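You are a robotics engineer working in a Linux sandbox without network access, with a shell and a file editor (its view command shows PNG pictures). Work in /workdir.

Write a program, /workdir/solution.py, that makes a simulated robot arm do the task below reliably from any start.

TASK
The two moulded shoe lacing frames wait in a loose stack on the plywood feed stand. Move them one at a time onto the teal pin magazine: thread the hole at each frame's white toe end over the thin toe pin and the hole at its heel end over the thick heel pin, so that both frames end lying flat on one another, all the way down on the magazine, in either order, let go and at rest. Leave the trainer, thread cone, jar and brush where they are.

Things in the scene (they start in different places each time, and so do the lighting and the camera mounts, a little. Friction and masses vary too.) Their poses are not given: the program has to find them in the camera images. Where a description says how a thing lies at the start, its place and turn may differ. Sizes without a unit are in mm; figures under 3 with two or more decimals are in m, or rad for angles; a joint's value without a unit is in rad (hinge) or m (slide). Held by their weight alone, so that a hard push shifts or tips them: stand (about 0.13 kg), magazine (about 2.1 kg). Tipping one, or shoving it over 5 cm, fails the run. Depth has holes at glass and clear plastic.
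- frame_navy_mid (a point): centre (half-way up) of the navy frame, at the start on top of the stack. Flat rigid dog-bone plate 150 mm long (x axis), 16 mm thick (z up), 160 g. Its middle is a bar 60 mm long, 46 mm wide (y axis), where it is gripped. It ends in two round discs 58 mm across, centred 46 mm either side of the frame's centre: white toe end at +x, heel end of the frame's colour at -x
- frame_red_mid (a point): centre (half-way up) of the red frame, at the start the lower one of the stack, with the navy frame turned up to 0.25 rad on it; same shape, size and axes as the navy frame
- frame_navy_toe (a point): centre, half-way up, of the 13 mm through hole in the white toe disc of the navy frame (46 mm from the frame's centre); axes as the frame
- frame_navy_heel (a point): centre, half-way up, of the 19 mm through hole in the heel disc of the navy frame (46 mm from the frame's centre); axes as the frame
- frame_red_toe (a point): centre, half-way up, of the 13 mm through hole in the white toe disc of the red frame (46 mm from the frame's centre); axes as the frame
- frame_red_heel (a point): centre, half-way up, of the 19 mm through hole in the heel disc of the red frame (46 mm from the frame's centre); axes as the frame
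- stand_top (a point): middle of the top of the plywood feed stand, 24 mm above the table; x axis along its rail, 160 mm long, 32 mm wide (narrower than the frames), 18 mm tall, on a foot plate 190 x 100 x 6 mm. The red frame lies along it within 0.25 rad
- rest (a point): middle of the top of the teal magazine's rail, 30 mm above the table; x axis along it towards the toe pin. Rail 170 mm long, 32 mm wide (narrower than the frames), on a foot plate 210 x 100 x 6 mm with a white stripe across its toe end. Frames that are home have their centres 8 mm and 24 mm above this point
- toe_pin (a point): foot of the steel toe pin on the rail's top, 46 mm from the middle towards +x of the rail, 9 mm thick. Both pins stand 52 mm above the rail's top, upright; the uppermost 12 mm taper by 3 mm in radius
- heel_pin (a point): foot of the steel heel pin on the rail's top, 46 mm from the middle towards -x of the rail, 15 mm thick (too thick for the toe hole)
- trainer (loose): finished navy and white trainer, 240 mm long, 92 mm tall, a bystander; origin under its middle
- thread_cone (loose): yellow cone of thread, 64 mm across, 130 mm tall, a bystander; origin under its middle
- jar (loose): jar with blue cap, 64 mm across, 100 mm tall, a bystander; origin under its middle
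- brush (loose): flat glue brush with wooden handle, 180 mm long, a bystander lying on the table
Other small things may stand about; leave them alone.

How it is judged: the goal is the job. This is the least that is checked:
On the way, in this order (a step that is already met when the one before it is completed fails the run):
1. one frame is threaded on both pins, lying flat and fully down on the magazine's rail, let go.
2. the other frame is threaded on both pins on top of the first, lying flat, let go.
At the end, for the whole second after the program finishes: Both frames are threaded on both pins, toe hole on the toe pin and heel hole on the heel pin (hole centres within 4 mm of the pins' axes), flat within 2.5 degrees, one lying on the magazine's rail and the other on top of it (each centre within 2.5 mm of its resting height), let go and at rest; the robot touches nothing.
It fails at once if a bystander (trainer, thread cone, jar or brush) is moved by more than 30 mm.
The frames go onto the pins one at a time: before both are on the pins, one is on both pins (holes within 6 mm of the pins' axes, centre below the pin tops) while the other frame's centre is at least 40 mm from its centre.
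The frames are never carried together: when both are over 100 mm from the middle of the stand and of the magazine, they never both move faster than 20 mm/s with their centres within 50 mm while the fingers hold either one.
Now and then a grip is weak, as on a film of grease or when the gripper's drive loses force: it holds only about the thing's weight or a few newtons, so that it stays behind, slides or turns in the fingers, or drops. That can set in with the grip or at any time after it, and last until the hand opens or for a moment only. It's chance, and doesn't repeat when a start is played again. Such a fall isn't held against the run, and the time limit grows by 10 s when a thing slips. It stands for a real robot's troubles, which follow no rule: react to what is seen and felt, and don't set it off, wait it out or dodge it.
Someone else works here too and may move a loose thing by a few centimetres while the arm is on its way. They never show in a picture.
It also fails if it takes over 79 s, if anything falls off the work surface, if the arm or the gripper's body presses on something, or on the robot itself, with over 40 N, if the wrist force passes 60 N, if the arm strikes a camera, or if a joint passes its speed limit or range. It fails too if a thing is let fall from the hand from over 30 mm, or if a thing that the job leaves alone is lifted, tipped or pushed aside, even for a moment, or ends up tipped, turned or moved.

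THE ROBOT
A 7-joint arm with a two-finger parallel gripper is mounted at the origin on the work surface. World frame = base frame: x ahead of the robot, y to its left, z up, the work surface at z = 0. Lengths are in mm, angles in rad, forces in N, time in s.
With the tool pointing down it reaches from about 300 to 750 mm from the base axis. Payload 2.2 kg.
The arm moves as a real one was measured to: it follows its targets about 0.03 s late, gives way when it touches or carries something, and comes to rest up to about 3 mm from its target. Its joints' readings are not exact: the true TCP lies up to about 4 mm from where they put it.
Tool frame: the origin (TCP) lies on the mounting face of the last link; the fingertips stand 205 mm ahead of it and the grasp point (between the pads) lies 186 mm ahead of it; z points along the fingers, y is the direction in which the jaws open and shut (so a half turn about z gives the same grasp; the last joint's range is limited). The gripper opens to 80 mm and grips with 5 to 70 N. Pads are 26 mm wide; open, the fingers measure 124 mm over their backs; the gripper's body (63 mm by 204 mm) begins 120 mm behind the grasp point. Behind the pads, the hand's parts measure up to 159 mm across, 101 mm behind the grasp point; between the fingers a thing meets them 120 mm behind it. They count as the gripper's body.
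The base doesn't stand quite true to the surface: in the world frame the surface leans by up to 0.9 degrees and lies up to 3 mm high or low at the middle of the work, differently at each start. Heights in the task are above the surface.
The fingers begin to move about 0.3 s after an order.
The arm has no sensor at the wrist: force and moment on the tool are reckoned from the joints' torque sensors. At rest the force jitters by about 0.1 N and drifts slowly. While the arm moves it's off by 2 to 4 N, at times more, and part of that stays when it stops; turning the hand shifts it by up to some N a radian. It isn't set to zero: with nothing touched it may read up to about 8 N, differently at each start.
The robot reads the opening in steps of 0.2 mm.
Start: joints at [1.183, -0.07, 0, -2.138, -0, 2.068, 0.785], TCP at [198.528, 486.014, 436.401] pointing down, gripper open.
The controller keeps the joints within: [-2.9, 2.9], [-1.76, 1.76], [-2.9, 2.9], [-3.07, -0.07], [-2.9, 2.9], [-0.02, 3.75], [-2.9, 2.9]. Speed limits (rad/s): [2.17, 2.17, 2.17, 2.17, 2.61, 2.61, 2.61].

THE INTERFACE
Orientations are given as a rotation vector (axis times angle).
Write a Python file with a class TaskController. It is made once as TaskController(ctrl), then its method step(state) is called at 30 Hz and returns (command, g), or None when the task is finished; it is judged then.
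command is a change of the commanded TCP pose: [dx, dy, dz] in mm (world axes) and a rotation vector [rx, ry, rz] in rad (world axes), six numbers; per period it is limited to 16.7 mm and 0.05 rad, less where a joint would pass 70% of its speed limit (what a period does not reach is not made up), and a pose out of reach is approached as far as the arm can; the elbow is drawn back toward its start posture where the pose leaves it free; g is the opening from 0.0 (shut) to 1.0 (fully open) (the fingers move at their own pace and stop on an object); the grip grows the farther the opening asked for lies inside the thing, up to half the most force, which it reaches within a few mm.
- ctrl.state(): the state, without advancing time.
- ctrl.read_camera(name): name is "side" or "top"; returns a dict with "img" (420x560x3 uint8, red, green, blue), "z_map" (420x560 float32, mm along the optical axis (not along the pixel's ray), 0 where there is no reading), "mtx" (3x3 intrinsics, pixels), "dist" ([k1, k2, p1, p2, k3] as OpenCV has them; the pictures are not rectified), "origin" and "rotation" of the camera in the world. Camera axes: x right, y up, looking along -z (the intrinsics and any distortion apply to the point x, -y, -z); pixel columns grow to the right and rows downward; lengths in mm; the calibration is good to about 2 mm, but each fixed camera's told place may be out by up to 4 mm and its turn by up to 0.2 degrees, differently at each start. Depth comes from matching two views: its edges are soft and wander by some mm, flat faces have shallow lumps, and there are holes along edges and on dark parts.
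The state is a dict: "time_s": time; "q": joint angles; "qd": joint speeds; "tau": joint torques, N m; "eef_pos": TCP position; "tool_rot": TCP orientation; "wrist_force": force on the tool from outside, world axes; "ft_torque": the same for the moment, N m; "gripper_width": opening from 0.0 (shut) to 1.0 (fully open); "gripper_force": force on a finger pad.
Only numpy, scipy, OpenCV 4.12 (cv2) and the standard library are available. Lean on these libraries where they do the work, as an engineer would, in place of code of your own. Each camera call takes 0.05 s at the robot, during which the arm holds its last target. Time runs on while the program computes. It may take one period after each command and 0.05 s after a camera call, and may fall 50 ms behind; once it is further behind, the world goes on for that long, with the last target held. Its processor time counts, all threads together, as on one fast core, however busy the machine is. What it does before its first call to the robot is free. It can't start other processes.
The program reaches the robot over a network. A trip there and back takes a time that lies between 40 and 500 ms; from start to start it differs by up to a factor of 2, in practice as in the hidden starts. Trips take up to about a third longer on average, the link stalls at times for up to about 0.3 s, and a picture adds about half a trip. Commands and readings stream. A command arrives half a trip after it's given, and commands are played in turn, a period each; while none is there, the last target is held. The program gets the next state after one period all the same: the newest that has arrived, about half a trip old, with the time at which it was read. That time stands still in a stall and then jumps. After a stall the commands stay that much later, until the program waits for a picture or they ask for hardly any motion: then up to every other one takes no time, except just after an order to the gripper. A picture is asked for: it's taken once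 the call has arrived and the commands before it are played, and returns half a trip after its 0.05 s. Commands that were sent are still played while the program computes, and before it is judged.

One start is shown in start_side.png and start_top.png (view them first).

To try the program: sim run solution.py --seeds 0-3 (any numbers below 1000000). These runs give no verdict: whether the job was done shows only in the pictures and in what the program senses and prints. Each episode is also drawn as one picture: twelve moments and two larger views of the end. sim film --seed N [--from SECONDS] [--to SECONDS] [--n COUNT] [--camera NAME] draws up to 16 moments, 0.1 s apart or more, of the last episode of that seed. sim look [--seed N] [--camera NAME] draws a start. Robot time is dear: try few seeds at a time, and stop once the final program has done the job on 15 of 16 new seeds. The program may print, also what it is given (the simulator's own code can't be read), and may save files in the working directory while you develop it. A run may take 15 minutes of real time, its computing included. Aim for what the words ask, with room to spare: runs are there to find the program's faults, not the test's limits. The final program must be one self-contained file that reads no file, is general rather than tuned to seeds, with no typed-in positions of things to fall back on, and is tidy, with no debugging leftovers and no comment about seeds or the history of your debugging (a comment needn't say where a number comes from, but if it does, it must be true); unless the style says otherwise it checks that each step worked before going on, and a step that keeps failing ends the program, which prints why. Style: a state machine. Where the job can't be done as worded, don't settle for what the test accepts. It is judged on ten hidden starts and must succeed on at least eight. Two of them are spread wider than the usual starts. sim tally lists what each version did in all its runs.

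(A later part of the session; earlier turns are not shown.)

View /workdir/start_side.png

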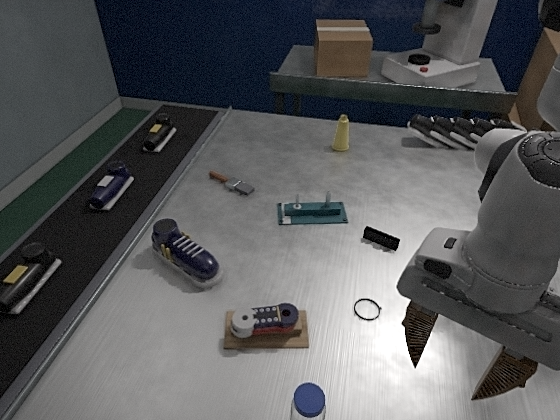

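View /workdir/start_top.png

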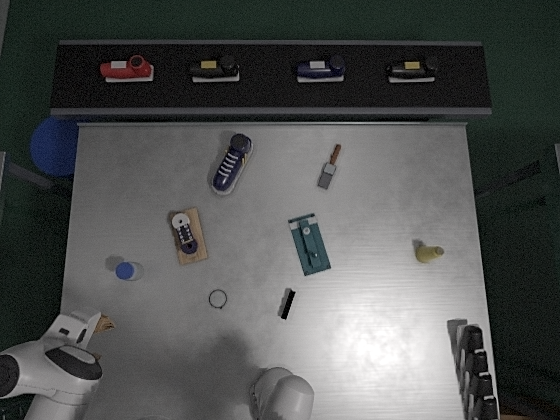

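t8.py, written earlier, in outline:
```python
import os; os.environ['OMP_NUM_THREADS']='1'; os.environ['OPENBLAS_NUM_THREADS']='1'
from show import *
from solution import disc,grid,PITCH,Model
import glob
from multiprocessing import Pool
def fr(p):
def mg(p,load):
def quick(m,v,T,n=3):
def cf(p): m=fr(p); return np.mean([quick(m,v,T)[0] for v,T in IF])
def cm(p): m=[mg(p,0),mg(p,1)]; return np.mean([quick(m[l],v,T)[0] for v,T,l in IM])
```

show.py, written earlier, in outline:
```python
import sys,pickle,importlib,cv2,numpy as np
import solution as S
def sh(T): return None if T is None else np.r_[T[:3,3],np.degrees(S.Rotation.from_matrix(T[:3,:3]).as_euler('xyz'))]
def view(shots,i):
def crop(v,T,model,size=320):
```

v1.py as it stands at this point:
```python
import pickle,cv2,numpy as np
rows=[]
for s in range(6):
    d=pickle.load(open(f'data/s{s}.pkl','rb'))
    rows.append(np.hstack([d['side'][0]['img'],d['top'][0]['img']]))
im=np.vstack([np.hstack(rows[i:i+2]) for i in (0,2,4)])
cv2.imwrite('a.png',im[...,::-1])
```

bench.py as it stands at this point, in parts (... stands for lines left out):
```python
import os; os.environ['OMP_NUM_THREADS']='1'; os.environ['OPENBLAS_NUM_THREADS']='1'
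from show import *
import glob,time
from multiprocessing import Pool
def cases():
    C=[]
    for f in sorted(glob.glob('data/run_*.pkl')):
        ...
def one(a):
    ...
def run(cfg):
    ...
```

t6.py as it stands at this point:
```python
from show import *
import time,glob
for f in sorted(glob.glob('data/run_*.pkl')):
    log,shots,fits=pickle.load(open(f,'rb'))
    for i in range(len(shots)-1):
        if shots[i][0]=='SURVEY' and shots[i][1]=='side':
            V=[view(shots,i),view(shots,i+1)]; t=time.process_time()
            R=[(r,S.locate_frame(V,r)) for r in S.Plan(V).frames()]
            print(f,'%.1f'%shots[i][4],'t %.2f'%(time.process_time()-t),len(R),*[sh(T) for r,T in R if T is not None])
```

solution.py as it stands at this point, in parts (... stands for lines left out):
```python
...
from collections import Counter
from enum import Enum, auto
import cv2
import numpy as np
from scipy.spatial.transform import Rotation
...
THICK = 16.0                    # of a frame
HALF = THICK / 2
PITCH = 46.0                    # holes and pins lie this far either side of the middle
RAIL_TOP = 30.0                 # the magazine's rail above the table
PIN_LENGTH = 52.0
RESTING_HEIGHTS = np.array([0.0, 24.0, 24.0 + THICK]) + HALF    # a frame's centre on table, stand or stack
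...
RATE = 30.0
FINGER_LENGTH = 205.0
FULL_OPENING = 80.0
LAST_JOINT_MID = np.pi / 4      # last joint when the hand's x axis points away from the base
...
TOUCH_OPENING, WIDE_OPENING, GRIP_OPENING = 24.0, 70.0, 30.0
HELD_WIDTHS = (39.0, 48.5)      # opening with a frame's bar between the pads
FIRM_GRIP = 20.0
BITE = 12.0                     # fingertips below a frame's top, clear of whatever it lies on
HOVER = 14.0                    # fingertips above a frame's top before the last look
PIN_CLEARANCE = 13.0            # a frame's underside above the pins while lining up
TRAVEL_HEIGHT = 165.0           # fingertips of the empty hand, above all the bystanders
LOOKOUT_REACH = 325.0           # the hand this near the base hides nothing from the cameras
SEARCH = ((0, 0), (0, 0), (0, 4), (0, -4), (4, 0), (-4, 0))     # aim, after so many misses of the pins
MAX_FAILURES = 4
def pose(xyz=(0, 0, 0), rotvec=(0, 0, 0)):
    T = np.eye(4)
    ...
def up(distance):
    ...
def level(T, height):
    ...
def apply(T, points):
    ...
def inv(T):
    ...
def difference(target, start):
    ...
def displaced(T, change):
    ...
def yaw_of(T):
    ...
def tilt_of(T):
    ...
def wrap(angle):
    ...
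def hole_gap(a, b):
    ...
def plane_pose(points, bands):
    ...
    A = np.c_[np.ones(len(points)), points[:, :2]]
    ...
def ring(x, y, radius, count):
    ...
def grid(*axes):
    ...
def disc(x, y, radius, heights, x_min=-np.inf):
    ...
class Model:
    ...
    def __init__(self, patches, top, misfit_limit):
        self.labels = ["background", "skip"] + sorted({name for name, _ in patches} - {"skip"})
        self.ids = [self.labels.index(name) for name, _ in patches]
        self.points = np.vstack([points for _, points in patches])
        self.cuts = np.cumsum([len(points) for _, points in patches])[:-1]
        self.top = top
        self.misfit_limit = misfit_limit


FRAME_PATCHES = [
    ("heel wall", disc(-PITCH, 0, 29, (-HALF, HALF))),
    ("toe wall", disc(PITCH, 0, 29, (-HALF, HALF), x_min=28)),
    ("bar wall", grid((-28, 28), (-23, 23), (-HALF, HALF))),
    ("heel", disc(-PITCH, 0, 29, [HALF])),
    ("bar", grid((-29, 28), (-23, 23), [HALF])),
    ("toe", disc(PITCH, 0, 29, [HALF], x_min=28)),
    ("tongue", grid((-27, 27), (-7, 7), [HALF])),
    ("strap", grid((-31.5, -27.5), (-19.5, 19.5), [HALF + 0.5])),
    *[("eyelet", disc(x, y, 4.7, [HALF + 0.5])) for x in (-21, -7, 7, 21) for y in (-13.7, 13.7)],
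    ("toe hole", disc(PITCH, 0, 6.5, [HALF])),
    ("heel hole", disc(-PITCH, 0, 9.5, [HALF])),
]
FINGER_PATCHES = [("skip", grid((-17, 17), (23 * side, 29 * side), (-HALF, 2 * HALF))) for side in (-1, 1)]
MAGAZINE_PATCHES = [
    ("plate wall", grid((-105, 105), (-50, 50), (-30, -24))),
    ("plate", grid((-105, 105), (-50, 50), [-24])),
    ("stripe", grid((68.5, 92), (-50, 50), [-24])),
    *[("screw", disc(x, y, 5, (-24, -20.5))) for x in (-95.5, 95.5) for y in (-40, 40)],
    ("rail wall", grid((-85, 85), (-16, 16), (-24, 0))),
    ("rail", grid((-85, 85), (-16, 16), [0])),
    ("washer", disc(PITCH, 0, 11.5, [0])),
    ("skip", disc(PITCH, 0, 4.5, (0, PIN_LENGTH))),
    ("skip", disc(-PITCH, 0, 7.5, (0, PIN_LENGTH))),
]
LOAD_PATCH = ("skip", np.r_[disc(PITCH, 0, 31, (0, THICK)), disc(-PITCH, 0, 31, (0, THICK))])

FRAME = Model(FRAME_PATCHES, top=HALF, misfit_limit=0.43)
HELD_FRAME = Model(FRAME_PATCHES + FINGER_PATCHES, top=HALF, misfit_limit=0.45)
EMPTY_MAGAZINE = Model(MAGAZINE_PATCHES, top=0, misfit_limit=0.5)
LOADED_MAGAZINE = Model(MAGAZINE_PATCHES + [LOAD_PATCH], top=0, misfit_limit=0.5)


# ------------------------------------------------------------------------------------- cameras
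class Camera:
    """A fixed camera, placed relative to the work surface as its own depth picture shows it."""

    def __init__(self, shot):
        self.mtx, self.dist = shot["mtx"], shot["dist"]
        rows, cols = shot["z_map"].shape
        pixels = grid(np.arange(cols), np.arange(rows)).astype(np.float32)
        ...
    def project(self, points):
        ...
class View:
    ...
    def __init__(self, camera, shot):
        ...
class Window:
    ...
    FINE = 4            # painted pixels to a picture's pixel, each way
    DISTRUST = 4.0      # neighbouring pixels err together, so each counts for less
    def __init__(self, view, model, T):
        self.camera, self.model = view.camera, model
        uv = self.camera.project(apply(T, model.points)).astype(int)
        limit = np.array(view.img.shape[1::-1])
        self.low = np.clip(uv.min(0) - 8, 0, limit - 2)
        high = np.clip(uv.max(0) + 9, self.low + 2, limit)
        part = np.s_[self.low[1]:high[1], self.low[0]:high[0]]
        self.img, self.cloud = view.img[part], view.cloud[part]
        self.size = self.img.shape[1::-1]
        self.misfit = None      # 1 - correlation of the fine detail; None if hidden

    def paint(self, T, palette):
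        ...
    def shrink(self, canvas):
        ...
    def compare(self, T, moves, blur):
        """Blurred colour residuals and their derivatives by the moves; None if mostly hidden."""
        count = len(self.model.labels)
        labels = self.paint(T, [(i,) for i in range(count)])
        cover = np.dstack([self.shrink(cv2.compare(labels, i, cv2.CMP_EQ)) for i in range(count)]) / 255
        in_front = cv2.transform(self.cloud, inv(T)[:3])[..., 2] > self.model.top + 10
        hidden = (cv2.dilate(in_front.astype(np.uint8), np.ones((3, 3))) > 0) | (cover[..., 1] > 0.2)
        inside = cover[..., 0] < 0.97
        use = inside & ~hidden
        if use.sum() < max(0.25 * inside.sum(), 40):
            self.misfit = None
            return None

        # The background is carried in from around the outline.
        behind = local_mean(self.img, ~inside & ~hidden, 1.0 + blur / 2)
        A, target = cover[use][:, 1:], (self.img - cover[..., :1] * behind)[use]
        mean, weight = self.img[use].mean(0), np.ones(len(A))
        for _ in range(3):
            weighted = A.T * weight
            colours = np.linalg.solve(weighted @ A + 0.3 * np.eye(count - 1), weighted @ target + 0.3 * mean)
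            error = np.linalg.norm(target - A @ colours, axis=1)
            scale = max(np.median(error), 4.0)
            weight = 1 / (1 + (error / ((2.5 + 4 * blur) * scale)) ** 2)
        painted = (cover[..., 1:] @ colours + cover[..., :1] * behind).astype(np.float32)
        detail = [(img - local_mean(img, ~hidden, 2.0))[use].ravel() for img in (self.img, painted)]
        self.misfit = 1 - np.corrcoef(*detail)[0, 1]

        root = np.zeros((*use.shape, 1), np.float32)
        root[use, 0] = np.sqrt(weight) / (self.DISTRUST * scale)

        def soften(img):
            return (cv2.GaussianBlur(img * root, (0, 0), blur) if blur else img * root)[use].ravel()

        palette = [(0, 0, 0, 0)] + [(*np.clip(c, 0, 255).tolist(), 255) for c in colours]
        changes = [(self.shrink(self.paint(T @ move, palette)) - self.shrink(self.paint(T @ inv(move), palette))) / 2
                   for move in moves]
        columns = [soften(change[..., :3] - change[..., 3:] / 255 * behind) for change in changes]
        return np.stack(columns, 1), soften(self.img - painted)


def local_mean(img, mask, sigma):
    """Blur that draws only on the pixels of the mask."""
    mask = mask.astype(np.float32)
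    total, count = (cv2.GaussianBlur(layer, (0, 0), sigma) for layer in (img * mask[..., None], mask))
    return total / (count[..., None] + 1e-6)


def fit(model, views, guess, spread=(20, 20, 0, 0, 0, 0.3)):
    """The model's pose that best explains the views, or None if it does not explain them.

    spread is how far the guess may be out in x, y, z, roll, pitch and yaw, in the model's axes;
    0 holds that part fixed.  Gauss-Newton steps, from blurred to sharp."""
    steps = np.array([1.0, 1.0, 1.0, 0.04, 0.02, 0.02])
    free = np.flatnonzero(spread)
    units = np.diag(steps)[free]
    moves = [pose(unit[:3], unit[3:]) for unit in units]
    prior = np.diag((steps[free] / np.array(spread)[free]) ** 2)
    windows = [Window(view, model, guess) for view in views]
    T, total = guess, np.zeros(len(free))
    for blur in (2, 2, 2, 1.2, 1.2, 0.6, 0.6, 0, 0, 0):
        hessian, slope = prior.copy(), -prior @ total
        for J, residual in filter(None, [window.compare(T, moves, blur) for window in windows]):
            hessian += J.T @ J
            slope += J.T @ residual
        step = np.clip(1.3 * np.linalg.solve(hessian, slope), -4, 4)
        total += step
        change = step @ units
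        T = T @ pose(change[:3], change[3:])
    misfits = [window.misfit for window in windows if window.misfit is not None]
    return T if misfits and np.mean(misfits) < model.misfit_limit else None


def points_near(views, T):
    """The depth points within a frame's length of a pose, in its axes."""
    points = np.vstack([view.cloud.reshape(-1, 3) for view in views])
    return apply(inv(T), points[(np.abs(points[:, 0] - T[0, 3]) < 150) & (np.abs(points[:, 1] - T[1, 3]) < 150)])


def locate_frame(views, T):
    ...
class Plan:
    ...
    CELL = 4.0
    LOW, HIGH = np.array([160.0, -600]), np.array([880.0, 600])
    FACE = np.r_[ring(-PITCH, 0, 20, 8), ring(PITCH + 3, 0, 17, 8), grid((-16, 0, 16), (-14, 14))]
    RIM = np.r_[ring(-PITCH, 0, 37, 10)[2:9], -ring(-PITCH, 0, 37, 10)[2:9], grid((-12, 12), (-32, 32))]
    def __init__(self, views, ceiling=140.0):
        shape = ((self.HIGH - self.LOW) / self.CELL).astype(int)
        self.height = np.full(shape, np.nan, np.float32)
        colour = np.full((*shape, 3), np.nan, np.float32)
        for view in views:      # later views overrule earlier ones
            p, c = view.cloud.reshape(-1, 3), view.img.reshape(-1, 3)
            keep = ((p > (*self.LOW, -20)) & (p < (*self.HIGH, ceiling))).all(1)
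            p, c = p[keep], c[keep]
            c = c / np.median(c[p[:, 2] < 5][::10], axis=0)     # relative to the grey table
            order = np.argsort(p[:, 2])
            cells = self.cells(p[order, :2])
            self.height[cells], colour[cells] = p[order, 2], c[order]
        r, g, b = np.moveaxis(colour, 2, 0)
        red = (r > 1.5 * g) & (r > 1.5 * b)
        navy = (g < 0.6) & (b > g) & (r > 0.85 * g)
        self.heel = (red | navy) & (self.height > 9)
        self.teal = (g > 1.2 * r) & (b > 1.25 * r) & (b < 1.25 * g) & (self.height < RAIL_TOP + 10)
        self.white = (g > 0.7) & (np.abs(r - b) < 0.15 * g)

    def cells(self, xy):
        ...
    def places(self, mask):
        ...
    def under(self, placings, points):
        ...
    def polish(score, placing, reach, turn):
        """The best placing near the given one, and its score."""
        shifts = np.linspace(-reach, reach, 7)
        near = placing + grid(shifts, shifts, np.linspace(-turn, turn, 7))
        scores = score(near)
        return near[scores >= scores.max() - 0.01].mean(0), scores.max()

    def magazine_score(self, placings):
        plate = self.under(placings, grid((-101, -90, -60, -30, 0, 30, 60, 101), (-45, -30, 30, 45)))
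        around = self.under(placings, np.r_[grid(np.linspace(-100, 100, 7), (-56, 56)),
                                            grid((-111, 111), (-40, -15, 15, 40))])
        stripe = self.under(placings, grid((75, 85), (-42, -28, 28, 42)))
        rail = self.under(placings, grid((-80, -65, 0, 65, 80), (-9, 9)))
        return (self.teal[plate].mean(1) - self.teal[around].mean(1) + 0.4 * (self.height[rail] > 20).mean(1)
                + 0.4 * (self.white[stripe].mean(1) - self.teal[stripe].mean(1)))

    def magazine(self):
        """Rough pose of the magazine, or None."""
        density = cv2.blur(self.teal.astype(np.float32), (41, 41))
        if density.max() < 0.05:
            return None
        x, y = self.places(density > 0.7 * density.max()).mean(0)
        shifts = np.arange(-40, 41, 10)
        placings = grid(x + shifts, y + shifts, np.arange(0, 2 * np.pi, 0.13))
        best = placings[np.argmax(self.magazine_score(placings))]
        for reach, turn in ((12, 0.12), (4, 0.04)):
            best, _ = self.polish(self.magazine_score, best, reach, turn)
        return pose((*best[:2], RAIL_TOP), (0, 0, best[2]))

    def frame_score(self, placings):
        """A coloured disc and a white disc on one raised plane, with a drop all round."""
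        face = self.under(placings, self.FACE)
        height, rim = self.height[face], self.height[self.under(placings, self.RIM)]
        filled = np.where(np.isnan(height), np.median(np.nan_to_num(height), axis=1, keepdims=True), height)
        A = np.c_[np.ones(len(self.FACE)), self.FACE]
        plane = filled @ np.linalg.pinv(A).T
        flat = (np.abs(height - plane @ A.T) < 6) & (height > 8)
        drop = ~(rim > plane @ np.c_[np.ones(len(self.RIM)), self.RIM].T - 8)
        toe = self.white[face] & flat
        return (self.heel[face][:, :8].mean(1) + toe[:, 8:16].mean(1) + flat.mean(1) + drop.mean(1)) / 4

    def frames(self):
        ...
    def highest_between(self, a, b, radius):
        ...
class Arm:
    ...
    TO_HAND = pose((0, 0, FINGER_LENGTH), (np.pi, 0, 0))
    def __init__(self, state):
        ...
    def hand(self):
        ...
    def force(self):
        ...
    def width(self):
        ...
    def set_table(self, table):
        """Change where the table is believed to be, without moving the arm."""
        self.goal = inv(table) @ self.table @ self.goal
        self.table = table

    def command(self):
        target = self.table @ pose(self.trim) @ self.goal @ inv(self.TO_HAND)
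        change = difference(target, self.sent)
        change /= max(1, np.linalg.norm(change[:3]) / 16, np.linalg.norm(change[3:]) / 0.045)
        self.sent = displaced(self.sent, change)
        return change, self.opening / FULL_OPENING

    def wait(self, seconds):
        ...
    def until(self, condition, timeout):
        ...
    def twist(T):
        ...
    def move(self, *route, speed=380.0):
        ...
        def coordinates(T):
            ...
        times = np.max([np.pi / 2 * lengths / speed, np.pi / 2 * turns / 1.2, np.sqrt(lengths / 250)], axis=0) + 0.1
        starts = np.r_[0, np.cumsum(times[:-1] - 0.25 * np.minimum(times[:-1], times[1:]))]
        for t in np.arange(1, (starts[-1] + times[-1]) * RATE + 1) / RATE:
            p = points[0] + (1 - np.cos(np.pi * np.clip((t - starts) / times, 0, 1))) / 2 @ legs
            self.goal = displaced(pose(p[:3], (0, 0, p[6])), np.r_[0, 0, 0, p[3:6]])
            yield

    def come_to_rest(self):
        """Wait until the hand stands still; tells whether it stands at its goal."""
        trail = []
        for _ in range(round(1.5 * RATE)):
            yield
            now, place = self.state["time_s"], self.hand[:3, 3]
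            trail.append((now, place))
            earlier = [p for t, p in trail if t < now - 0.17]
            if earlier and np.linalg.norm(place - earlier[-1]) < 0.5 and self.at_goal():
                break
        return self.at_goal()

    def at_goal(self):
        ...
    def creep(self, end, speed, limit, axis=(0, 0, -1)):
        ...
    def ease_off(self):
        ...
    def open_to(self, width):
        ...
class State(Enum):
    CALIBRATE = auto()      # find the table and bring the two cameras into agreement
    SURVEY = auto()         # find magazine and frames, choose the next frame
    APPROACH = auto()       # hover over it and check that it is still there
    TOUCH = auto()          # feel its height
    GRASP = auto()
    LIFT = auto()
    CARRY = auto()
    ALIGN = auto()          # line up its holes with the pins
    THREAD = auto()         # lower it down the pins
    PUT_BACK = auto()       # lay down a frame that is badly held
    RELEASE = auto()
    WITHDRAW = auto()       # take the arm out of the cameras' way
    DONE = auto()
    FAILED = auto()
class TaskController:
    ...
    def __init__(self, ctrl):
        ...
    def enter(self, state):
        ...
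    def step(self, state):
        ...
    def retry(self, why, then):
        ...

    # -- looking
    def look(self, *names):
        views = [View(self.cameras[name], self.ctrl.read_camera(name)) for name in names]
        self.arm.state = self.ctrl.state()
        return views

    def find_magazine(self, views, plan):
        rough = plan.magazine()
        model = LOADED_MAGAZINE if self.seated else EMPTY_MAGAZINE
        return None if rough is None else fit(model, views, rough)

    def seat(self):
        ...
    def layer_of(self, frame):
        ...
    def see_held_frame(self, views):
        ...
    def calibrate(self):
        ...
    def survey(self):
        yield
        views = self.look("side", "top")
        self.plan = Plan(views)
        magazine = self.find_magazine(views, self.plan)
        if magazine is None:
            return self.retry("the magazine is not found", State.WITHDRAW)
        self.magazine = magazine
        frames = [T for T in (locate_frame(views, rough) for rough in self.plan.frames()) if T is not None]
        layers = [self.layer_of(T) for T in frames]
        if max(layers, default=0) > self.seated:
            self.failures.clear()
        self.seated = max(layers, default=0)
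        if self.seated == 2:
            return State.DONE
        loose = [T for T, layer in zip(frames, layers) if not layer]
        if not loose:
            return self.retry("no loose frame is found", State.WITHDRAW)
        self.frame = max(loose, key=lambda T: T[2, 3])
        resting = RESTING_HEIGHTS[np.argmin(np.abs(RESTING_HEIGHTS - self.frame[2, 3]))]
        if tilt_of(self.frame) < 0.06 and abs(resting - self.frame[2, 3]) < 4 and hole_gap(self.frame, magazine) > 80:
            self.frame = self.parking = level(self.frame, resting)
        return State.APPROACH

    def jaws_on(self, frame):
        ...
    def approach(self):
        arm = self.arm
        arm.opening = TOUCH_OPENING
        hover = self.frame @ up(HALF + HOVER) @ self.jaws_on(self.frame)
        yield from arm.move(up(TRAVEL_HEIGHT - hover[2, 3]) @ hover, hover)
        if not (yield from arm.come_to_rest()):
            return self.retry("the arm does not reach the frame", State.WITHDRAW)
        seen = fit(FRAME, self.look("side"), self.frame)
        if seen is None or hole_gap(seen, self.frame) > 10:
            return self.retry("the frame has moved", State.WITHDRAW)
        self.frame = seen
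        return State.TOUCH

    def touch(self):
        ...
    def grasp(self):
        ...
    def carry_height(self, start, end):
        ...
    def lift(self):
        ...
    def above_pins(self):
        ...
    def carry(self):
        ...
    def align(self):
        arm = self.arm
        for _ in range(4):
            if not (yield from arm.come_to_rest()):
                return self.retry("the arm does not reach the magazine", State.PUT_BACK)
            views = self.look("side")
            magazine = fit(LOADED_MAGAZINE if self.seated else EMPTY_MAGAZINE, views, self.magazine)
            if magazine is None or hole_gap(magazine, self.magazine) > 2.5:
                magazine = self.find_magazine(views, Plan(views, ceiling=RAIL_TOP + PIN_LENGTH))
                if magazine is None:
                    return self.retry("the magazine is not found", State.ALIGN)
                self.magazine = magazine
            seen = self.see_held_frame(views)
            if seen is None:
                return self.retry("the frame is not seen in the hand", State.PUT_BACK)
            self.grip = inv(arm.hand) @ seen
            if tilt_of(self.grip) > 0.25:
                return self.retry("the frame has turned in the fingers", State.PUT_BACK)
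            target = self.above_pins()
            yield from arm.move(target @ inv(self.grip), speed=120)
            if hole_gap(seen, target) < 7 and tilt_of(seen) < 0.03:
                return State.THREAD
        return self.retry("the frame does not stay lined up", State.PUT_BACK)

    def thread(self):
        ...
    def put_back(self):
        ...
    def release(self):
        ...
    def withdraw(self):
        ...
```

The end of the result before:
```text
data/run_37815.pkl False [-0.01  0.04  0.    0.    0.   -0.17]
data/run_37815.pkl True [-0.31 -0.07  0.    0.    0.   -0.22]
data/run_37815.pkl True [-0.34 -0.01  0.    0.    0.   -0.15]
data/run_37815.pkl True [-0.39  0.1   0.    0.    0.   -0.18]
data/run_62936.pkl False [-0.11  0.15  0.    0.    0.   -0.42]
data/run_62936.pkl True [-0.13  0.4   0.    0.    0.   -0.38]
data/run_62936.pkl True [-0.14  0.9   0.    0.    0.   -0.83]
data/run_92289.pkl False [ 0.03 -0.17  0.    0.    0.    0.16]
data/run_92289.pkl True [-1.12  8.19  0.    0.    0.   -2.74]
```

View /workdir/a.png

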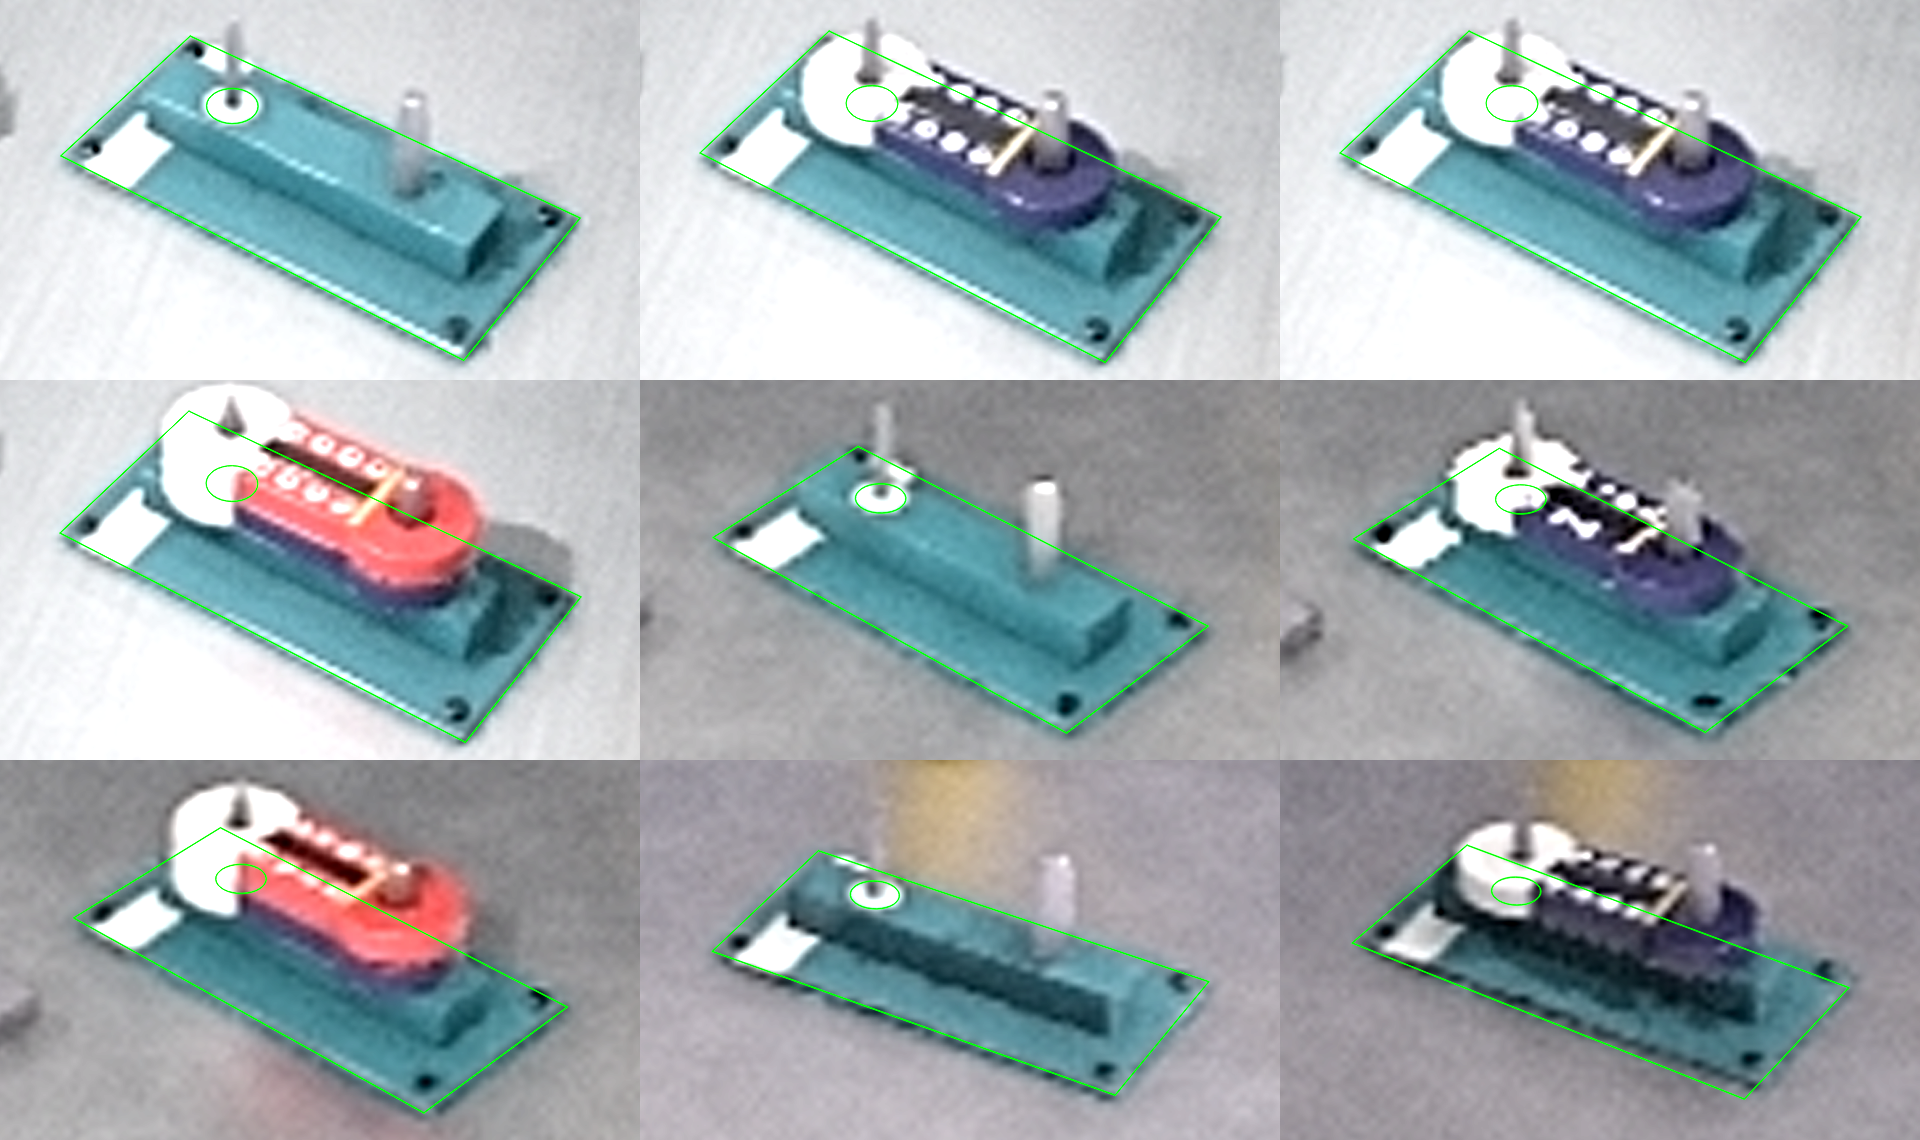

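```bash
cd /workdir; cat > t10.py <<'E'
from t8 import *
import copy
pm2={'L': 104.5, 'W': 49.7, 'b': 0, 'l': 104, 'w': 48.5, 's0': 68, 's1': 92, 'sw': 49.5, 'sh': 0.4, 'r': 4.2, 'h': 5, 'x': 95.3, 'y': 39.7, 'rw': 15, 'rt': 16, 'wr': 11.7, 'wh': 0.5}
def only(m,pts,rad):
    # keep only pixels near pts
    return m,pts,rad
def q(m,v,T,pts=None):
    w=S.Window(v,m,T)
    if pts is not None:
        uv=v.camera.project(S.apply(T,pts[1]))-w.low; mask=np.zeros(w.img.shape[:2],np.uint8)
        for p in np.split(uv,pts[0]): cv2.fillConvexPoly(mask,cv2.convexHull(np.round(p).astype(np.int32)),1)
    U=np.diag([1,1,1,.04,.02,.02])[[0,1]]; mv=[S.pose(u[:3],u[3:]) for u in U]
    for b in (0,)*8:
        if pts is not None:
            # recover 'use' by replicating
            count=len(m.labels); labels=w.paint(T,[(i,) for i in range(count)])
            cover=np.dstack([w.shrink(cv2.compare(labels,i,cv2.CMP_EQ)) for i in range(2)])/255
            inf=cv2.transform(w.cloud,S.inv(T)[:3])[...,2]>m.top+10
            use=(cover[...,0]<.97)&~((cv2.dilate(inf.astype(np.uint8),np.ones((3,3)))>0)|(cover[...,1]>.2))
            k=np.repeat(mask[use]>0,3)
        J,r=w.compare(T,mv,b)
        if pts is not None: J,r=J[k],r[k]
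        c=1.2*np.linalg.solve(J.T@J+.01*np.eye(2),J.T@r)@U; T=T@S.pose(c[:3],c[3:])
    return T
parts={'washer':(1,disc(46,0,17,[0])),'screws':(4,np.vstack([disc(x,y,8,[-22]) for x in(-95,95) for y in(-40,40)])),'near':(1,grid((-60,60),(44,66),[-24])),'far':(1,grid((-104,104),(-42,-62),[-24])),'stripe':(1,grid((62,96),(10,46),[-24]))}
for name,pp in (('pm',pm),('pm2',pm2)):
  m=mg(pp,0); R={k:[] for k in parts}
  for s in range(6):
    d=pickle.load(open(f'data/s{s}.pkl','rb')); V=[S.View(S.Camera(d[n][0]),d[n][0]) for n in('side','top')]
    M=S.Plan(V).magazine()
    for k in parts: R[k].append([])
    for v in V:
        T=S.fit(m,[v],M)
        for k in parts: R[k][-1]+= [(S.inv(T)@q(m,v,T,parts[k]))[1,3]]
  for k in R: print(name,k,np.array(R[k]).T[0],np.mean(R[k],0),np.std(R[k],0))
E
python3 t10.py
```

```text
pm washer [-0.92 -0.43 -0.68 -0.08 -0.94 -0.59] [-0.61  0.73] [0.3  0.69]
pm screws [-0.65  0.01 -2.13 -0.98 -0.52 -1.51] [-0.96  0.15] [0.7  0.57]
pm near [-0.91 -1.32  0.76 -0.77 -0.16  0.75] [-0.28 -0.08] [0.8  0.23]
pm far [ 1.33  1.47  0.03  0.06  1.04 -0.38] [0.59 0.21] [0.71 0.4 ]
pm stripe [-0.88 -0.44 -1.67 -1.51 -1.09 -1.48] [-1.18 -0.26] [0.42 0.57]
pm2 washer [-0.83 -0.61 -0.68 -0.15 -1.14 -0.73] [-0.69  0.75] [0.29 0.55]
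pm2 screws [-0.23  0.08 -1.88 -0.81 -0.67 -1.54] [-0.84  0.11] [0.69 0.42]
pm2 near [-0.87 -0.56  1.27 -0.49  0.11  1.09] [ 0.09 -0.13] [0.83 0.17]
pm2 far [ 0.64  0.87 -0.25 -0.32  0.87 -0.83] [0.16 0.01] [0.66 0.28]
pm2 stripe [ 0.21 -0.08 -1.16 -0.88 -0.75 -1.02] [-0.61  0.12] [0.5  0.34]
```

```bash
cd /workdir; cat > t11.py <<'E'
from t8 import *
pm2={'L': 104.5, 'W': 49.7, 'b': 0, 'l': 104, 'w': 48.5, 's0': 68, 's1': 92, 'sw': 49.5, 'sh': 0., 'r': 4.2, 'h': 4, 'x': 95.3, 'y': 39.7, 'rw': 16, 'rt': 16, 'wr': 11.7, 'wh': 0}
pf2={'R': 28.5, 'b': 0.5, 'f': 0.5, 'xm': 27.3, 'w': 23, 'r': 28, 'wt': 22.3, 'tl': 27.5, 'tw': 5.5, 'th': 0.5, 'sx': -29.5, 'sw': 19.7, 'sh': 0.5, 'er': 5, 'eh': 0.7, 'ey': 13.6, 'h1': 6.1, 'h2': 9.4, 'hd': 0}
def ev(a):
    pf,pm=a; out=[]; reg={}; mf=[]
    for f,V,M,Fs,l in D:
        if not l:
            r=[quick(mg(pm,0),v,M,8) for v in V]; mf+=[x[0] for x in r]; reg[f]=(r[0][1]-r[1][1])[:2,3]
        for T in Fs:
            fs=[quick(fr(pf),v,T,8)[1] for v in V]
            out.append([*((fs[0]-fs[1])[:2,3]-reg[f]),T[2,3]])
    out=np.array(out); k=np.isin(out[:,2],(38,54))
    return 'seated',out[k,1],out[k,:2].mean(0),out[k,:2].std(0),'stand',out[~k,:2].mean(0),out[~k,:2].std(0),np.mean(mf).round(3)
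with Pool(4) as P:
    for r in P.map(ev,[(pf,pm),(pf2,pm),(pf2,pm2),(pf2,dict(pm2,b=-1.5)),(pf2,dict(pm2,b=-3)),(pf2,dict(pm2,b=-1.5,h=2,wh=-.5)),(dict(pf2,eh=1.5,sh=1.2,th=1),dict(pm2,b=-1.5))]): print(*r)
E
python3 t11.py
```

```text
seated [-1.82 -1.87 -1.63 -1.49 -2.   -0.56 -0.7  -0.36 -0.46 -0.11] [-0.07 -1.1 ] [0.35 0.69] stand [-0.83 -1.34] [0.69 1.08] 0.182
seated [-1.7  -1.67 -1.56 -1.2  -1.82 -0.31 -0.37 -0.11 -0.25  0.06] [-0.08 -0.9 ] [0.37 0.72] stand [-0.83 -1.21] [0.7  0.97] 0.182
seated [-1.36 -1.33 -1.22 -1.79 -2.41 -0.46 -0.52 -0.44 -0.58 -0.59] [-0.03 -1.07] [0.41 0.64] stand [-0.78 -1.43] [0.74 0.87] 0.176
seated [-1.06 -1.04 -0.93 -1.16 -1.78 -0.19 -0.25 -0.3  -0.43 -0.43] [-0.06 -0.76] [0.43 0.49] stand [-0.82 -1.13] [0.77 0.74] 0.176
seated [-0.71 -0.69 -0.57 -0.73 -1.35  0.07  0.01 -0.02 -0.15 -0.07] [ 0.01 -0.42] [0.41 0.44] stand [-0.73 -0.79] [0.68 0.73] 0.178
seated [-1.03 -1.   -0.89 -1.13 -1.75  0.   -0.06 -0.17 -0.31 -0.3 ] [-0.05 -0.66] [0.44 0.55] stand [-0.81 -1.03] [0.76 0.78] 0.181
seated [-0.48 -0.46 -0.46 -0.72 -1.2   0.23  0.35  0.21  0.11  0.16] [-0.1  -0.23] [0.43 0.49] stand [-0.88 -0.56] [0.79 0.71] 0.176
```

```bash
cd /workdir; python3 - <<'E'
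s=open('solution.py').read()
def rep(a,b,cnt=1):
    global s
    assert s.count(a)>=1,a
    s=s.replace(a,b)
def between(a,b,new):
    global s
    i=s.index(a); j=s.index(b,i); s=s[:i]+new+s[j:]
between('FRAME_PATCHES = [','# ------------------------------------------------------------------------------------- cameras','''FRAME_PATCHES = [
    ("heel wall", disc(-PITCH, 0, 28.5, (-7.5, 7.5))),
    ("toe wall", disc(PITCH, 0, 28.5, (-7.5, 7.5), x_min=27.3)),
    ("bar wall", grid((-28, 27.3), (-23, 23), (-7.5, 7.5))),
    ("heel", disc(-PITCH, 0, 28, [HALF])),
    ("bar", grid((-29, 27.3), (-22.3, 22.3), [HALF])),
    ("toe", disc(PITCH, 0, 28, [HALF], x_min=27.3)),
    ("tongue", grid((-27, 27.5), (-5.5, 5.5), [HALF + 1])),
    ("strap", grid((-31.5, -27.5), (-19.7, 19.7), [HALF + 1.2])),
    *[("eyelet", disc(x, y, 5, [HALF + 1.5])) for x in (-21, -7, 7, 21) for y in (-13.6, 13.6)],
    ("toe hole", disc(PITCH, 0, 6.1, [HALF])),
    ("heel hole", disc(-PITCH, 0, 9.4, [HALF])),
]
FINGER_PATCHES = [("skip", np.r_[grid((-17, 17), (21 * side, 30 * side), [-HALF]),
                                 grid((-17, 17), (21 * side, 60 * side), [80])]) for side in (-1, 1)]
MAGAZINE_PATCHES = [
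    ("plate wall", grid((-104.5, 104.5), (-49.7, 49.7), (-32, -24))),      # with its reflection in the table
    ("plate", grid((-104, 104), (-48.5, 48.5), [-24])),
    ("stripe", grid((68, 92), (-49.5, 49.5), [-24])),
    *[("screw", disc(x, y, 4.2, (-24, -20))) for x in (-95.3, 95.3) for y in (-39.7, 39.7)],
    ("rail wall", grid((-85, 85), (-16, 16), (-24, 0))),
    ("rail", grid((-85, 85), (-16, 16), [0])),
    ("washer", disc(PITCH, 0, 11.7, [0])),
    ("skip", disc(PITCH, 0, 4.5, (0, PIN_LENGTH))),
    ("skip", disc(-PITCH, 0, 7.5, (0, PIN_LENGTH))),
]
LOAD_PATCH = ("skip", np.r_[disc(PITCH, 0, 31, (0, THICK)), disc(-PITCH, 0, 31, (0, THICK))])

FRAME = Model(FRAME_PATCHES, top=HALF, misfit_limit=0.45)
HELD_FRAME = Model(FRAME_PATCHES + FINGER_PATCHES, top=HALF, misfit_limit=0.5)
EMPTY_MAGAZINE = Model(MAGAZINE_PATCHES, top=0, misfit_limit=0.6)
LOADED_MAGAZINE = Model(MAGAZINE_PATCHES + [LOAD_PATCH], top=0, misfit_limit=0.6)


''')
rep('''        self.top = top
''','''        self.body = np.vstack([points for name, points in patches if name != "skip"])
        self.top = top
''')
rep('uv = self.camera.project(apply(T, model.points)).astype(int)','uv = self.camera.project(apply(T, model.body)).astype(int)')
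rep("if use.sum() < max(0.25 * inside.sum(), 40):","if use.sum() < max(0.25 * (cover[..., 2:].sum(2) > 0.03).sum(), 100):")
between('def fit(model','def points_near','''def descend(windows, guess, spread, blurs):
    """Gauss-Newton steps on the pose, one for each blur; returns the misfit and the pose."""
    steps = np.array([1.0, 1.0, 1.0, 0.04, 0.02, 0.02])
    free = np.flatnonzero(spread)
    units = np.diag(steps)[free]
    moves = [pose(unit[:3], unit[3:]) for unit in units]
    prior = np.diag((steps[free] / np.array(spread)[free]) ** 2)
    T, total = guess, np.zeros(len(free))
    for blur in blurs:
        hessian, slope = prior.copy(), -prior @ total
        for J, residual in filter(None, [window.compare(T, moves, blur) for window in windows]):
            hessian += J.T @ J
            slope += J.T @ residual
        step = np.clip(1.3 * np.linalg.solve(hessian, slope), -4, 4)
        total += step
        change = step @ units
        T = T @ pose(change[:3], change[3:])
    return np.mean([window.misfit for window in windows if window.misfit is not None] or [1]), T


def fit(model, views, guess, spread=(20, 20, 0, 0, 0, 0.3)):
    """The model's pose that best explains the views, or None if it does not explain them.

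    spread is how far the guess may be out in x, y, z, roll, pitch and yaw, in the model's axes;
    0 holds that part fixed.  Starting blurred reaches farther, staying sharp is not misled by
    shadows: both are tried."""
    windows = [Window(view, model, guess) for view in views]
    results = [descend(windows, guess, spread, blurs) for blurs in ((2, 2, 2, 1.2, 1.2, 0.6, 0, 0, 0), (0,) * 6)]
    misfit, T = min(results, key=lambda result: result[0])
    return T if misfit < model.misfit_limit else None


''')
rep('''        self.teal = (g > 1.2 * r) & (b > 1.25 * r) & (b < 1.25 * g) & (self.height < RAIL_TOP + 10)
''','''        self.teal = (g > 1.2 * r) & (b > 1.25 * r) & (b < 1.25 * g) & (self.height < RAIL_TOP + 10)
        self.bare = (g < 1.1 * r) & (self.height < 12)
''')
between('    def magazine_score','    def frame_score','''    def magazine_score(self, placings):
        """A teal plate with a stripe and a rail, bare table around it; hidden cells count for nothing."""
        def teal(points):
            cells = self.under(placings, points)
            return self.teal[cells].mean(1) - self.bare[cells].mean(1)

        plate = grid((-101, -90, -75, -60, -30, 0, 30, 45, 60, 101), (-45, -32, 32, 45))
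        around = np.r_[grid(np.linspace(-100, 100, 9), (-56, 56)), grid((-111, 111), np.linspace(-42, 42, 7))]
        stripe = grid((75, 85), (-42, -28, 28, 42))
        rail = self.height[self.under(placings, grid((-80, -70, 70, 80), (-9, 0, 9)))]
        return teal(plate) - teal(around) - 0.3 * teal(stripe) - 0.5 * (rail < 14).mean(1)

    def magazines(self, yaws):
        """Rough poses of the magazine among the given turns: the best, then the best facing the other way."""
        density = cv2.blur(self.teal.astype(np.float32), (41, 41))
        if density.max() < 0.03:
            return
        x, y = self.places(density > 0.7 * density.max()).mean(0)
        shifts = np.arange(-54, 55, 9)
        placings = grid(x + shifts, y + shifts, yaws)
        scores = self.magazine_score(placings)
        while len(placings):
            best = placings[np.argmax(scores)]
            other_way = np.cos(placings[:, 2] - best[2]) < 0
            placings, scores = placings[other_way], scores[other_way]
            for reach, turn in ((12, 0.12), (4, 0.04)):
                best, _ = self.polish(self.magazine_score, best, reach, turn)
            yield pose((*best[:2], RAIL_TOP), (0, 0, best[2]))

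''')
between('    def find_magazine','    def seat(','''    def magazine_model(self):
        return LOADED_MAGAZINE if self.seated else EMPTY_MAGAZINE

    def find_magazine(self, views, plan):
        """Pose of the magazine, or None.  Once seen, it may be shifted but not turned about."""
        yaws = np.arange(-np.pi, np.pi, 0.13)
        if self.magazine is not None:
            yaws = yaw_of(self.magazine) + yaws[np.abs(yaws) < 0.7]
        fits = (fit(self.magazine_model(), views, rough) for rough in plan.magazines(yaws))
        return next((T for T in fits if T is not None), None)

''')
between('            magazine = fit(LOADED','                if magazine is None:\n                    return self.retry("the magazine is not found", State.ALIGN)','''            magazine = fit(self.magazine_model(), views, self.magazine)
            if magazine is None or hole_gap(magazine, self.magazine) > 2.5:
                found = self.find_magazine(views, Plan(views, ceiling=RAIL_TOP + PIN_LENGTH))
                magazine = magazine if found is None else found
''')
between('    def come_to_rest','    def creep','''    def stand_still(self):
        trail = []
        for _ in range(round(1.5 * RATE)):
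            yield
            now, place = self.state["time_s"], self.hand[:3, 3]
            trail.append((now, place))
            earlier = [p for t, p in trail if t < now - 0.2]
            if earlier and np.linalg.norm(place - earlier[-1]) < 0.5:
                return

    def arrive(self):
        """Wait for the free hand to stand at its goal; tells whether it does.  What the controller
        has cut from the commands on the way is sent once more."""
        for _ in range(3):
            yield from self.stand_still()
            error = difference(self.goal, self.hand)
            if np.linalg.norm(error[:3]) < 4.5 and np.linalg.norm(error[3:]) < 0.012:
                return True
            self.sent = pose(self.state["eef_pos"], self.state["tool_rot"])
            self.trim[:] = 0
        return False

''')
rep('''@ self.goal
        yield from self.come_to_rest()''','''@ self.goal
        yield from self.stand_still()''')
rep('arm.come_to_rest()','arm.arrive()')
open('solution.py','w').write(s)
s=open('dbg_tail.py').read()
between('_W=[]','_TC=','''_W=[]; _fit=fit; _de=descend; _FITS=[]
def descend(w,*a):
    r=_de(w,*a); _W.append((r[0],[x.misfit for x in w])); return r
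def fit(model,views,guess,spread=(20,20,0,0,0,.3)):
    _W.clear(); T=_fit(model,views,guess,spread); m=min(_W,key=lambda r:r[0])
    name=[k for k,v in globals().items() if v is model][0]
    if VERB and (T is not None or len(views)==1 or m[0]<.55 or 'MAG' in name): print('     fit',name,_sh(T),'d',None if T is None else _sh(inv(guess)@T),[x and round(float(x),2) for x in m[1]])
    _FITS.append((name,[v.idx for v in views if hasattr(v,'idx')],guess,spread,T,m[1]))
    return T
''')
open('dbg_tail.py','w').write(s)
E
cat > t12.py <<'E'
import os; os.environ['OMP_NUM_THREADS']='1'; os.environ['OPENBLAS_NUM_THREADS']='1'
from show import *
import glob,time
W=[]; de=S.descend
def d2(w,*a):
    r=de(w,*a); W.append(r[0]); return r
S.descend=d2
for f in sorted(glob.glob('data/run_*.pkl')):
    log,shots,fits=pickle.load(open(f,'rb')); print(f)
    q=np.array([l[8] for l in log]); t=np.array([l[0] for l in log]); v=abs(q[6:]-q[:-6])/np.maximum(t[6:]-t[:-6],.15)[:,None]/[2.17,2.17,2.17,2.17,2.61,2.61,2.61]
    print({st:(round(v[[l[1]==st for l in log[3:-3]]].max(),2),int(v[[l[1]==st for l in log[3:-3]]].max(0).argmax())) for st in('APPROACH','CARRY','WITHDRAW','LIFT')})
    first=[x[4] for x in fits if 'MAG' in x[0] and x[4] is not None][0]; loaded=False
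    for i,s in enumerate(shots):
        if s[0]=='THREAD': loaded=True
        if s[1]=='top' or s[0] not in('SURVEY','ALIGN','THREAD','GRASP'): continue
        V=[view(shots,j) for j in ([i,i+1] if s[0]=='SURVEY' else [i])]
        if s[0] in('SURVEY','ALIGN'):
            t0=time.process_time(); p=S.Plan(V,140 if len(V)>1 else 82); yaws=np.arange(-np.pi,np.pi,.13)
            if i: yaws=S.yaw_of(first)+yaws[abs(yaws)<.7]
            for r in p.magazines(yaws):
                W.clear(); T=S.fit(S.LOADED_MAGAZINE if loaded else S.EMPTY_MAGAZINE,V,r)
                print('  %.1f'%s[4],s[0],sh(r)[[0,1,5]],None if T is None else sh(T)[[0,1,5]],np.array(W),'t %.2f'%(time.process_time()-t0))
        for x in [x for x in fits if 'HELD' in x[0] and x[1]==[i]][:1]:
            W.clear(); T=S.fit(S.HELD_FRAME,V,x[2],x[3]); print('        held',s[0],None if T is None else sh(S.inv(x[2])@T),np.array(W))
E
python3 t12.py
```

```text
data/run_37815.pkl
{'APPROACH': (np.float64(0.44), 3), 'CARRY': (np.float64(0.35), 6), 'WITHDRAW': (np.float64(0.45), 3), 'LIFT': (np.float64(0.16), 1)}
  0.5 SURVEY [514.3   99.91 -19.  ] [514.48  97.57 -19.58] [0.22 0.22] t 0.27
  0.5 SURVEY [478.37 110.43 160.74] None [0.68 0.63] t 0.47
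        held GRASP [ 0.82 -3.54 -0.    0.    0.    0.11] [0.19 0.2 ]
  14.5 ALIGN [500.89 116.85 -21.02] [501.69 118.66 -19.66] [0.25 0.25] t 0.15
        held ALIGN [ 2.63  0.89 -0.08 -0.   -0.23 -0.05] [0.31 0.31]
  16.1 ALIGN [500.26 120.2  -17.97] [501.71 118.84 -19.73] [0.27 0.27] t 0.15
        held ALIGN [ 0.11  0.58 -0.02 -0.   -0.28  0.03] [0.3  0.29]
        held THREAD [ 0.19 -0.17 -0.02 -0.   -0.21  0.1 ] [0.2 0.2]
  22.3 SURVEY [503.72 117.8  -20.64] [501.48 118.4  -19.65] [0.23 0.23] t 0.25
        held GRASP [ 0.25 -1.45  0.    0.    0.    0.03] [0.21 0.21]
  34.0 ALIGN [498.81 118.87 -18.73] [501.2  118.36 -19.92] [0.29 0.29] t 0.14
        held ALIGN [ 1.75  3.   -0.04  0.   -0.28 -0.06] [0.5  0.46]
  41.9 SURVEY [500.93 117.99 -20.26] [501.39 118.37 -19.67] [0.23 0.24] t 0.25
        held GRASP [ 0.29 -0.33  0.    0.    0.   -0.  ] [0.21 0.21]
  53.5 ALIGN [501.38 116.28 -21.02] [501.17 118.28 -19.81] [0.29 0.28] t 0.14
        held ALIGN [ 0.72  3.93 -0.01 -0.    0.   -0.01] [0.54 0.43]
        held THREAD [ 0.64  0.23 -0.02 -0.    0.4   0.06] [0.4  0.37]
  58.9 SURVEY [502.48 119.92 -18.73] [501.42 118.32 -19.61] [0.23 0.23] t 0.25
data/run_62936.pkl
{'APPROACH': (np.float64(0.46), 3), 'CARRY': (np.float64(0.21), 6), 'WITHDRAW': (np.float64(0.63), 3), 'LIFT': (np.float64(0.15), 1)}
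  0.6 SURVEY [ 621.07 -178.38  -25.87] [ 621.39 -181.22  -25.66] [0.17 0.17] t 0.24
  0.6 SURVEY [ 589.07 -165.05  156.71] None [0.73 0.69] t 0.41
        held GRASP [0.25 0.53 0.   0.   0.   0.06] [0.16 0.16]
  13.7 ALIGN [ 637.32 -187.69  -26.65] [ 637.53 -190.25  -25.93] [0.22 0.21] t 0.11
  14.2 ALIGN [ 639.88 -190.8   -28.18] [ 637.45 -190.34  -25.88] [0.22 0.21] t 0.11
  14.7 ALIGN [ 636.5  -187.69  -24.36] [ 637.5  -190.19  -25.98] [0.22 0.21] t 0.11
  15.3 ALIGN [ 634.66 -188.57  -25.12] [ 638.01 -190.19  -25.64] [0.17 0.16] t 0.11
        held ALIGN [-1.55  1.7  -0.01 -0.    0.09  0.02] [0.15 0.16]
  16.5 ALIGN [ 638.44 -187.28  -24.36] [ 638.08 -190.3   -25.61] [0.16 0.17] t 0.12
        held ALIGN [0.05 0.05 0.05 0.   0.24 0.07] [0.19 0.18]
        held THREAD [-0.29  1.37  0.   -0.   -0.48  0.07] [0.1 0.1]
  23.4 SURVEY [ 638.73 -190.31  -25.89] [ 637.67 -190.39  -25.43] [0.18 0.18] t 0.22
  24.4 SURVEY [ 638.53 -189.51  -27.42] [ 637.66 -190.29  -25.44] [0.18 0.18] t 0.22
  25.4 SURVEY [ 636.51 -187.17  -25.12] [ 637.59 -190.05  -25.47] [0.19 0.19] t 0.21
        held GRASP [-0.35  1.65  0.    0.    0.    0.02] [0.25 0.25]
  38.0 ALIGN [ 640.18 -188.49  -24.55] [ 637.95 -189.72  -25.91] [0.18 0.18] t 0.11
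        held ALIGN [-1.55  0.97  0.01  0.    0.28 -0.  ] [0.19 0.19]
        held THREAD [ 0.25  0.67 -0.01  0.    0.98  0.12] [0.22 0.23]
  44.9 SURVEY [ 636.28 -190.06  -25.89] [ 637.72 -190.3   -25.43] [0.19 0.19] t 0.21
  46.0 SURVEY [ 636.48 -191.31  -25.89] [ 637.72 -190.32  -25.39] [0.18 0.18] t 0.22
data/run_70076.pkl
{'APPROACH': (np.float64(0.43), 1), 'CARRY': (np.float64(0.43), 6), 'WITHDRAW': (np.float64(0.57), 1), 'LIFT': (np.float64(0.17), 1)}
  0.6 SURVEY [ 521.72 -129.4    12.13] [ 522.26 -130.69   12.88] [0.17 0.17] t 0.22
  0.6 SURVEY [ 485.72 -137.73 -165.1 ] None [0.66 0.64] t 0.38
        held GRASP [ 0.33 -0.54  0.   -0.    0.    0.14] [0.15 0.15]
  15.3 ALIGN [ 522.06 -130.95   14.49] [ 522.37 -131.13   12.9 ] [0.19 0.19] t 0.11
        held ALIGN [-2.16 -0.44 -0.01  0.    0.13  0.03] [0.15 0.15]
        held THREAD [ 0.07  0.24 -0.03 -0.   -0.34  0.02] [0.17 0.17]
  22.7 SURVEY [ 522.28 -130.17   13.34] [ 522.35 -131.33   12.93] [0.17 0.17] t 0.22
        held GRASP [0.68 0.48 0.   0.   0.   0.18] [0.2 0.2]
  39.2 ALIGN [ 525.92 -129.65   15.25] [ 522.4  -131.22   12.93] [0.21 0.21] t 0.10
        held ALIGN [-2.12 -0.46  0.   -0.    0.    0.  ] [0.17 0.17]
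        held THREAD [0.55 0.92 0.02 0.   0.66 0.01] [0.19 0.19]
  45.9 SURVEY [ 522.87 -131.83   11.43] [ 522.34 -131.26   12.94] [0.16 0.16] t 0.20
data/run_79306.pkl
{'APPROACH': (np.float64(0.52), 1), 'CARRY': (np.float64(0.35), 6), 'WITHDRAW': (np.float64(0.55), 3), 'LIFT': (np.float64(0.16), 5)}
  0.5 SURVEY [506.02 142.42  -5.82] [504.73 142.76  -5.27] [0.19 0.19] t 0.25
  0.5 SURVEY [466.9  146.87 175.87] None [0.83 0.61] t 0.44
        held GRASP [ 0.07 -0.2  -0.    0.    0.    0.05] [0.21 0.21]
  17.3 ALIGN [506.11 141.13  -5.13] [504.79 142.48  -5.45] [0.26 0.26] t 0.14
        held ALIGN [ 3.76 -0.98 -0.    0.   -0.71 -0.08] [0.21 0.21]
        held THREAD [ 0.06  0.62 -0.04  0.   -1.36 -0.05] [0.15 0.15]
  25.2 SURVEY [506.07 143.45  -5.51] [505.1  142.46  -5.25] [0.22 0.22] t 0.24
  30.9 SURVEY [504.38 142.84  -7.42] [505.11 142.46  -5.23] [0.21 0.21] t 0.24
        held GRASP [-0.28  0.47 -0.    0.    0.   -0.03] [0.26 0.26]
  47.4 ALIGN [504.9  143.7   -4.36] [504.9  142.49  -5.3 ] [0.23 0.23] t 0.13
        held ALIGN [ 3.77 -1.73  0.01  0.   -0.78 -0.04] [0.25 0.25]
  49.5 ALIGN [503.31 144.79  -5.13] [504.9  142.44  -5.3 ] [0.22 0.22] t 0.14
        held ALIGN [ 0.01  0.47 -0.04  0.   -0.01 -0.03] [0.25 0.26]
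        held THREAD [ 0.4   0.9   0.02 -0.   -0.41  0.09] [0.21 0.21]
  56.0 SURVEY [505.86 141.63  -6.66] [505.06 142.42  -5.25] [0.22 0.22] t 0.22
data/run_92289.pkl
{'APPROACH': (np.float64(0.45), 3), 'CARRY': (np.float64(0.26), 6), 'WITHDRAW': (np.float64(0.5), 3), 'LIFT': (np.float64(0.15), 1)}
  0.6 SURVEY [ 522.76 -276.38  -19.  ] [ 522.   -276.46  -18.93] [0.16 0.16] t 0.22
  0.6 SURVEY [ 484.87 -265.49  162.88] [ 486.83 -264.35  161.39] [0.59 0.49] t 0.39
        held GRASP [ 0.13 -2.56 -0.   -0.    0.    0.13] [0.15 0.16]
  13.2 ALIGN [ 524.21 -274.19  -17.69] [ 522.22 -275.5   -18.9 ] [0.32 0.32] t 0.11
        held ALIGN [-1.42 -1.4  -0.08  0.    1.11  0.04] [0.18 0.18]
        held THREAD [-0.05  0.52 -0.02 -0.    0.12 -0.02] [0.16 0.16]
  20.2 SURVEY [ 523.9  -276.51  -19.21] [ 522.35 -276.56  -18.72] [0.22 0.22] t 0.20
        held GRASP [-0.06 -1.08 -0.    0.    0.    0.07] [0.17 0.16]
  32.6 ALIGN [ 524.24 -277.17  -17.69] [ 522.33 -275.63  -19.  ] [0.52 0.37] t 0.11
  33.1 ALIGN [ 523.52 -276.95  -20.74] [ 522.25 -275.73  -19.17] [0.53 0.37] t 0.10
  33.7 ALIGN [ 523.56 -274.38  -18.45] [ 522.29 -275.82  -19.24] [0.52 0.38] t 0.10
  34.1 ALIGN [ 522.65 -276.08  -15.97] [ 522.3  -275.81  -19.23] [0.51 0.34] t 0.11
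```

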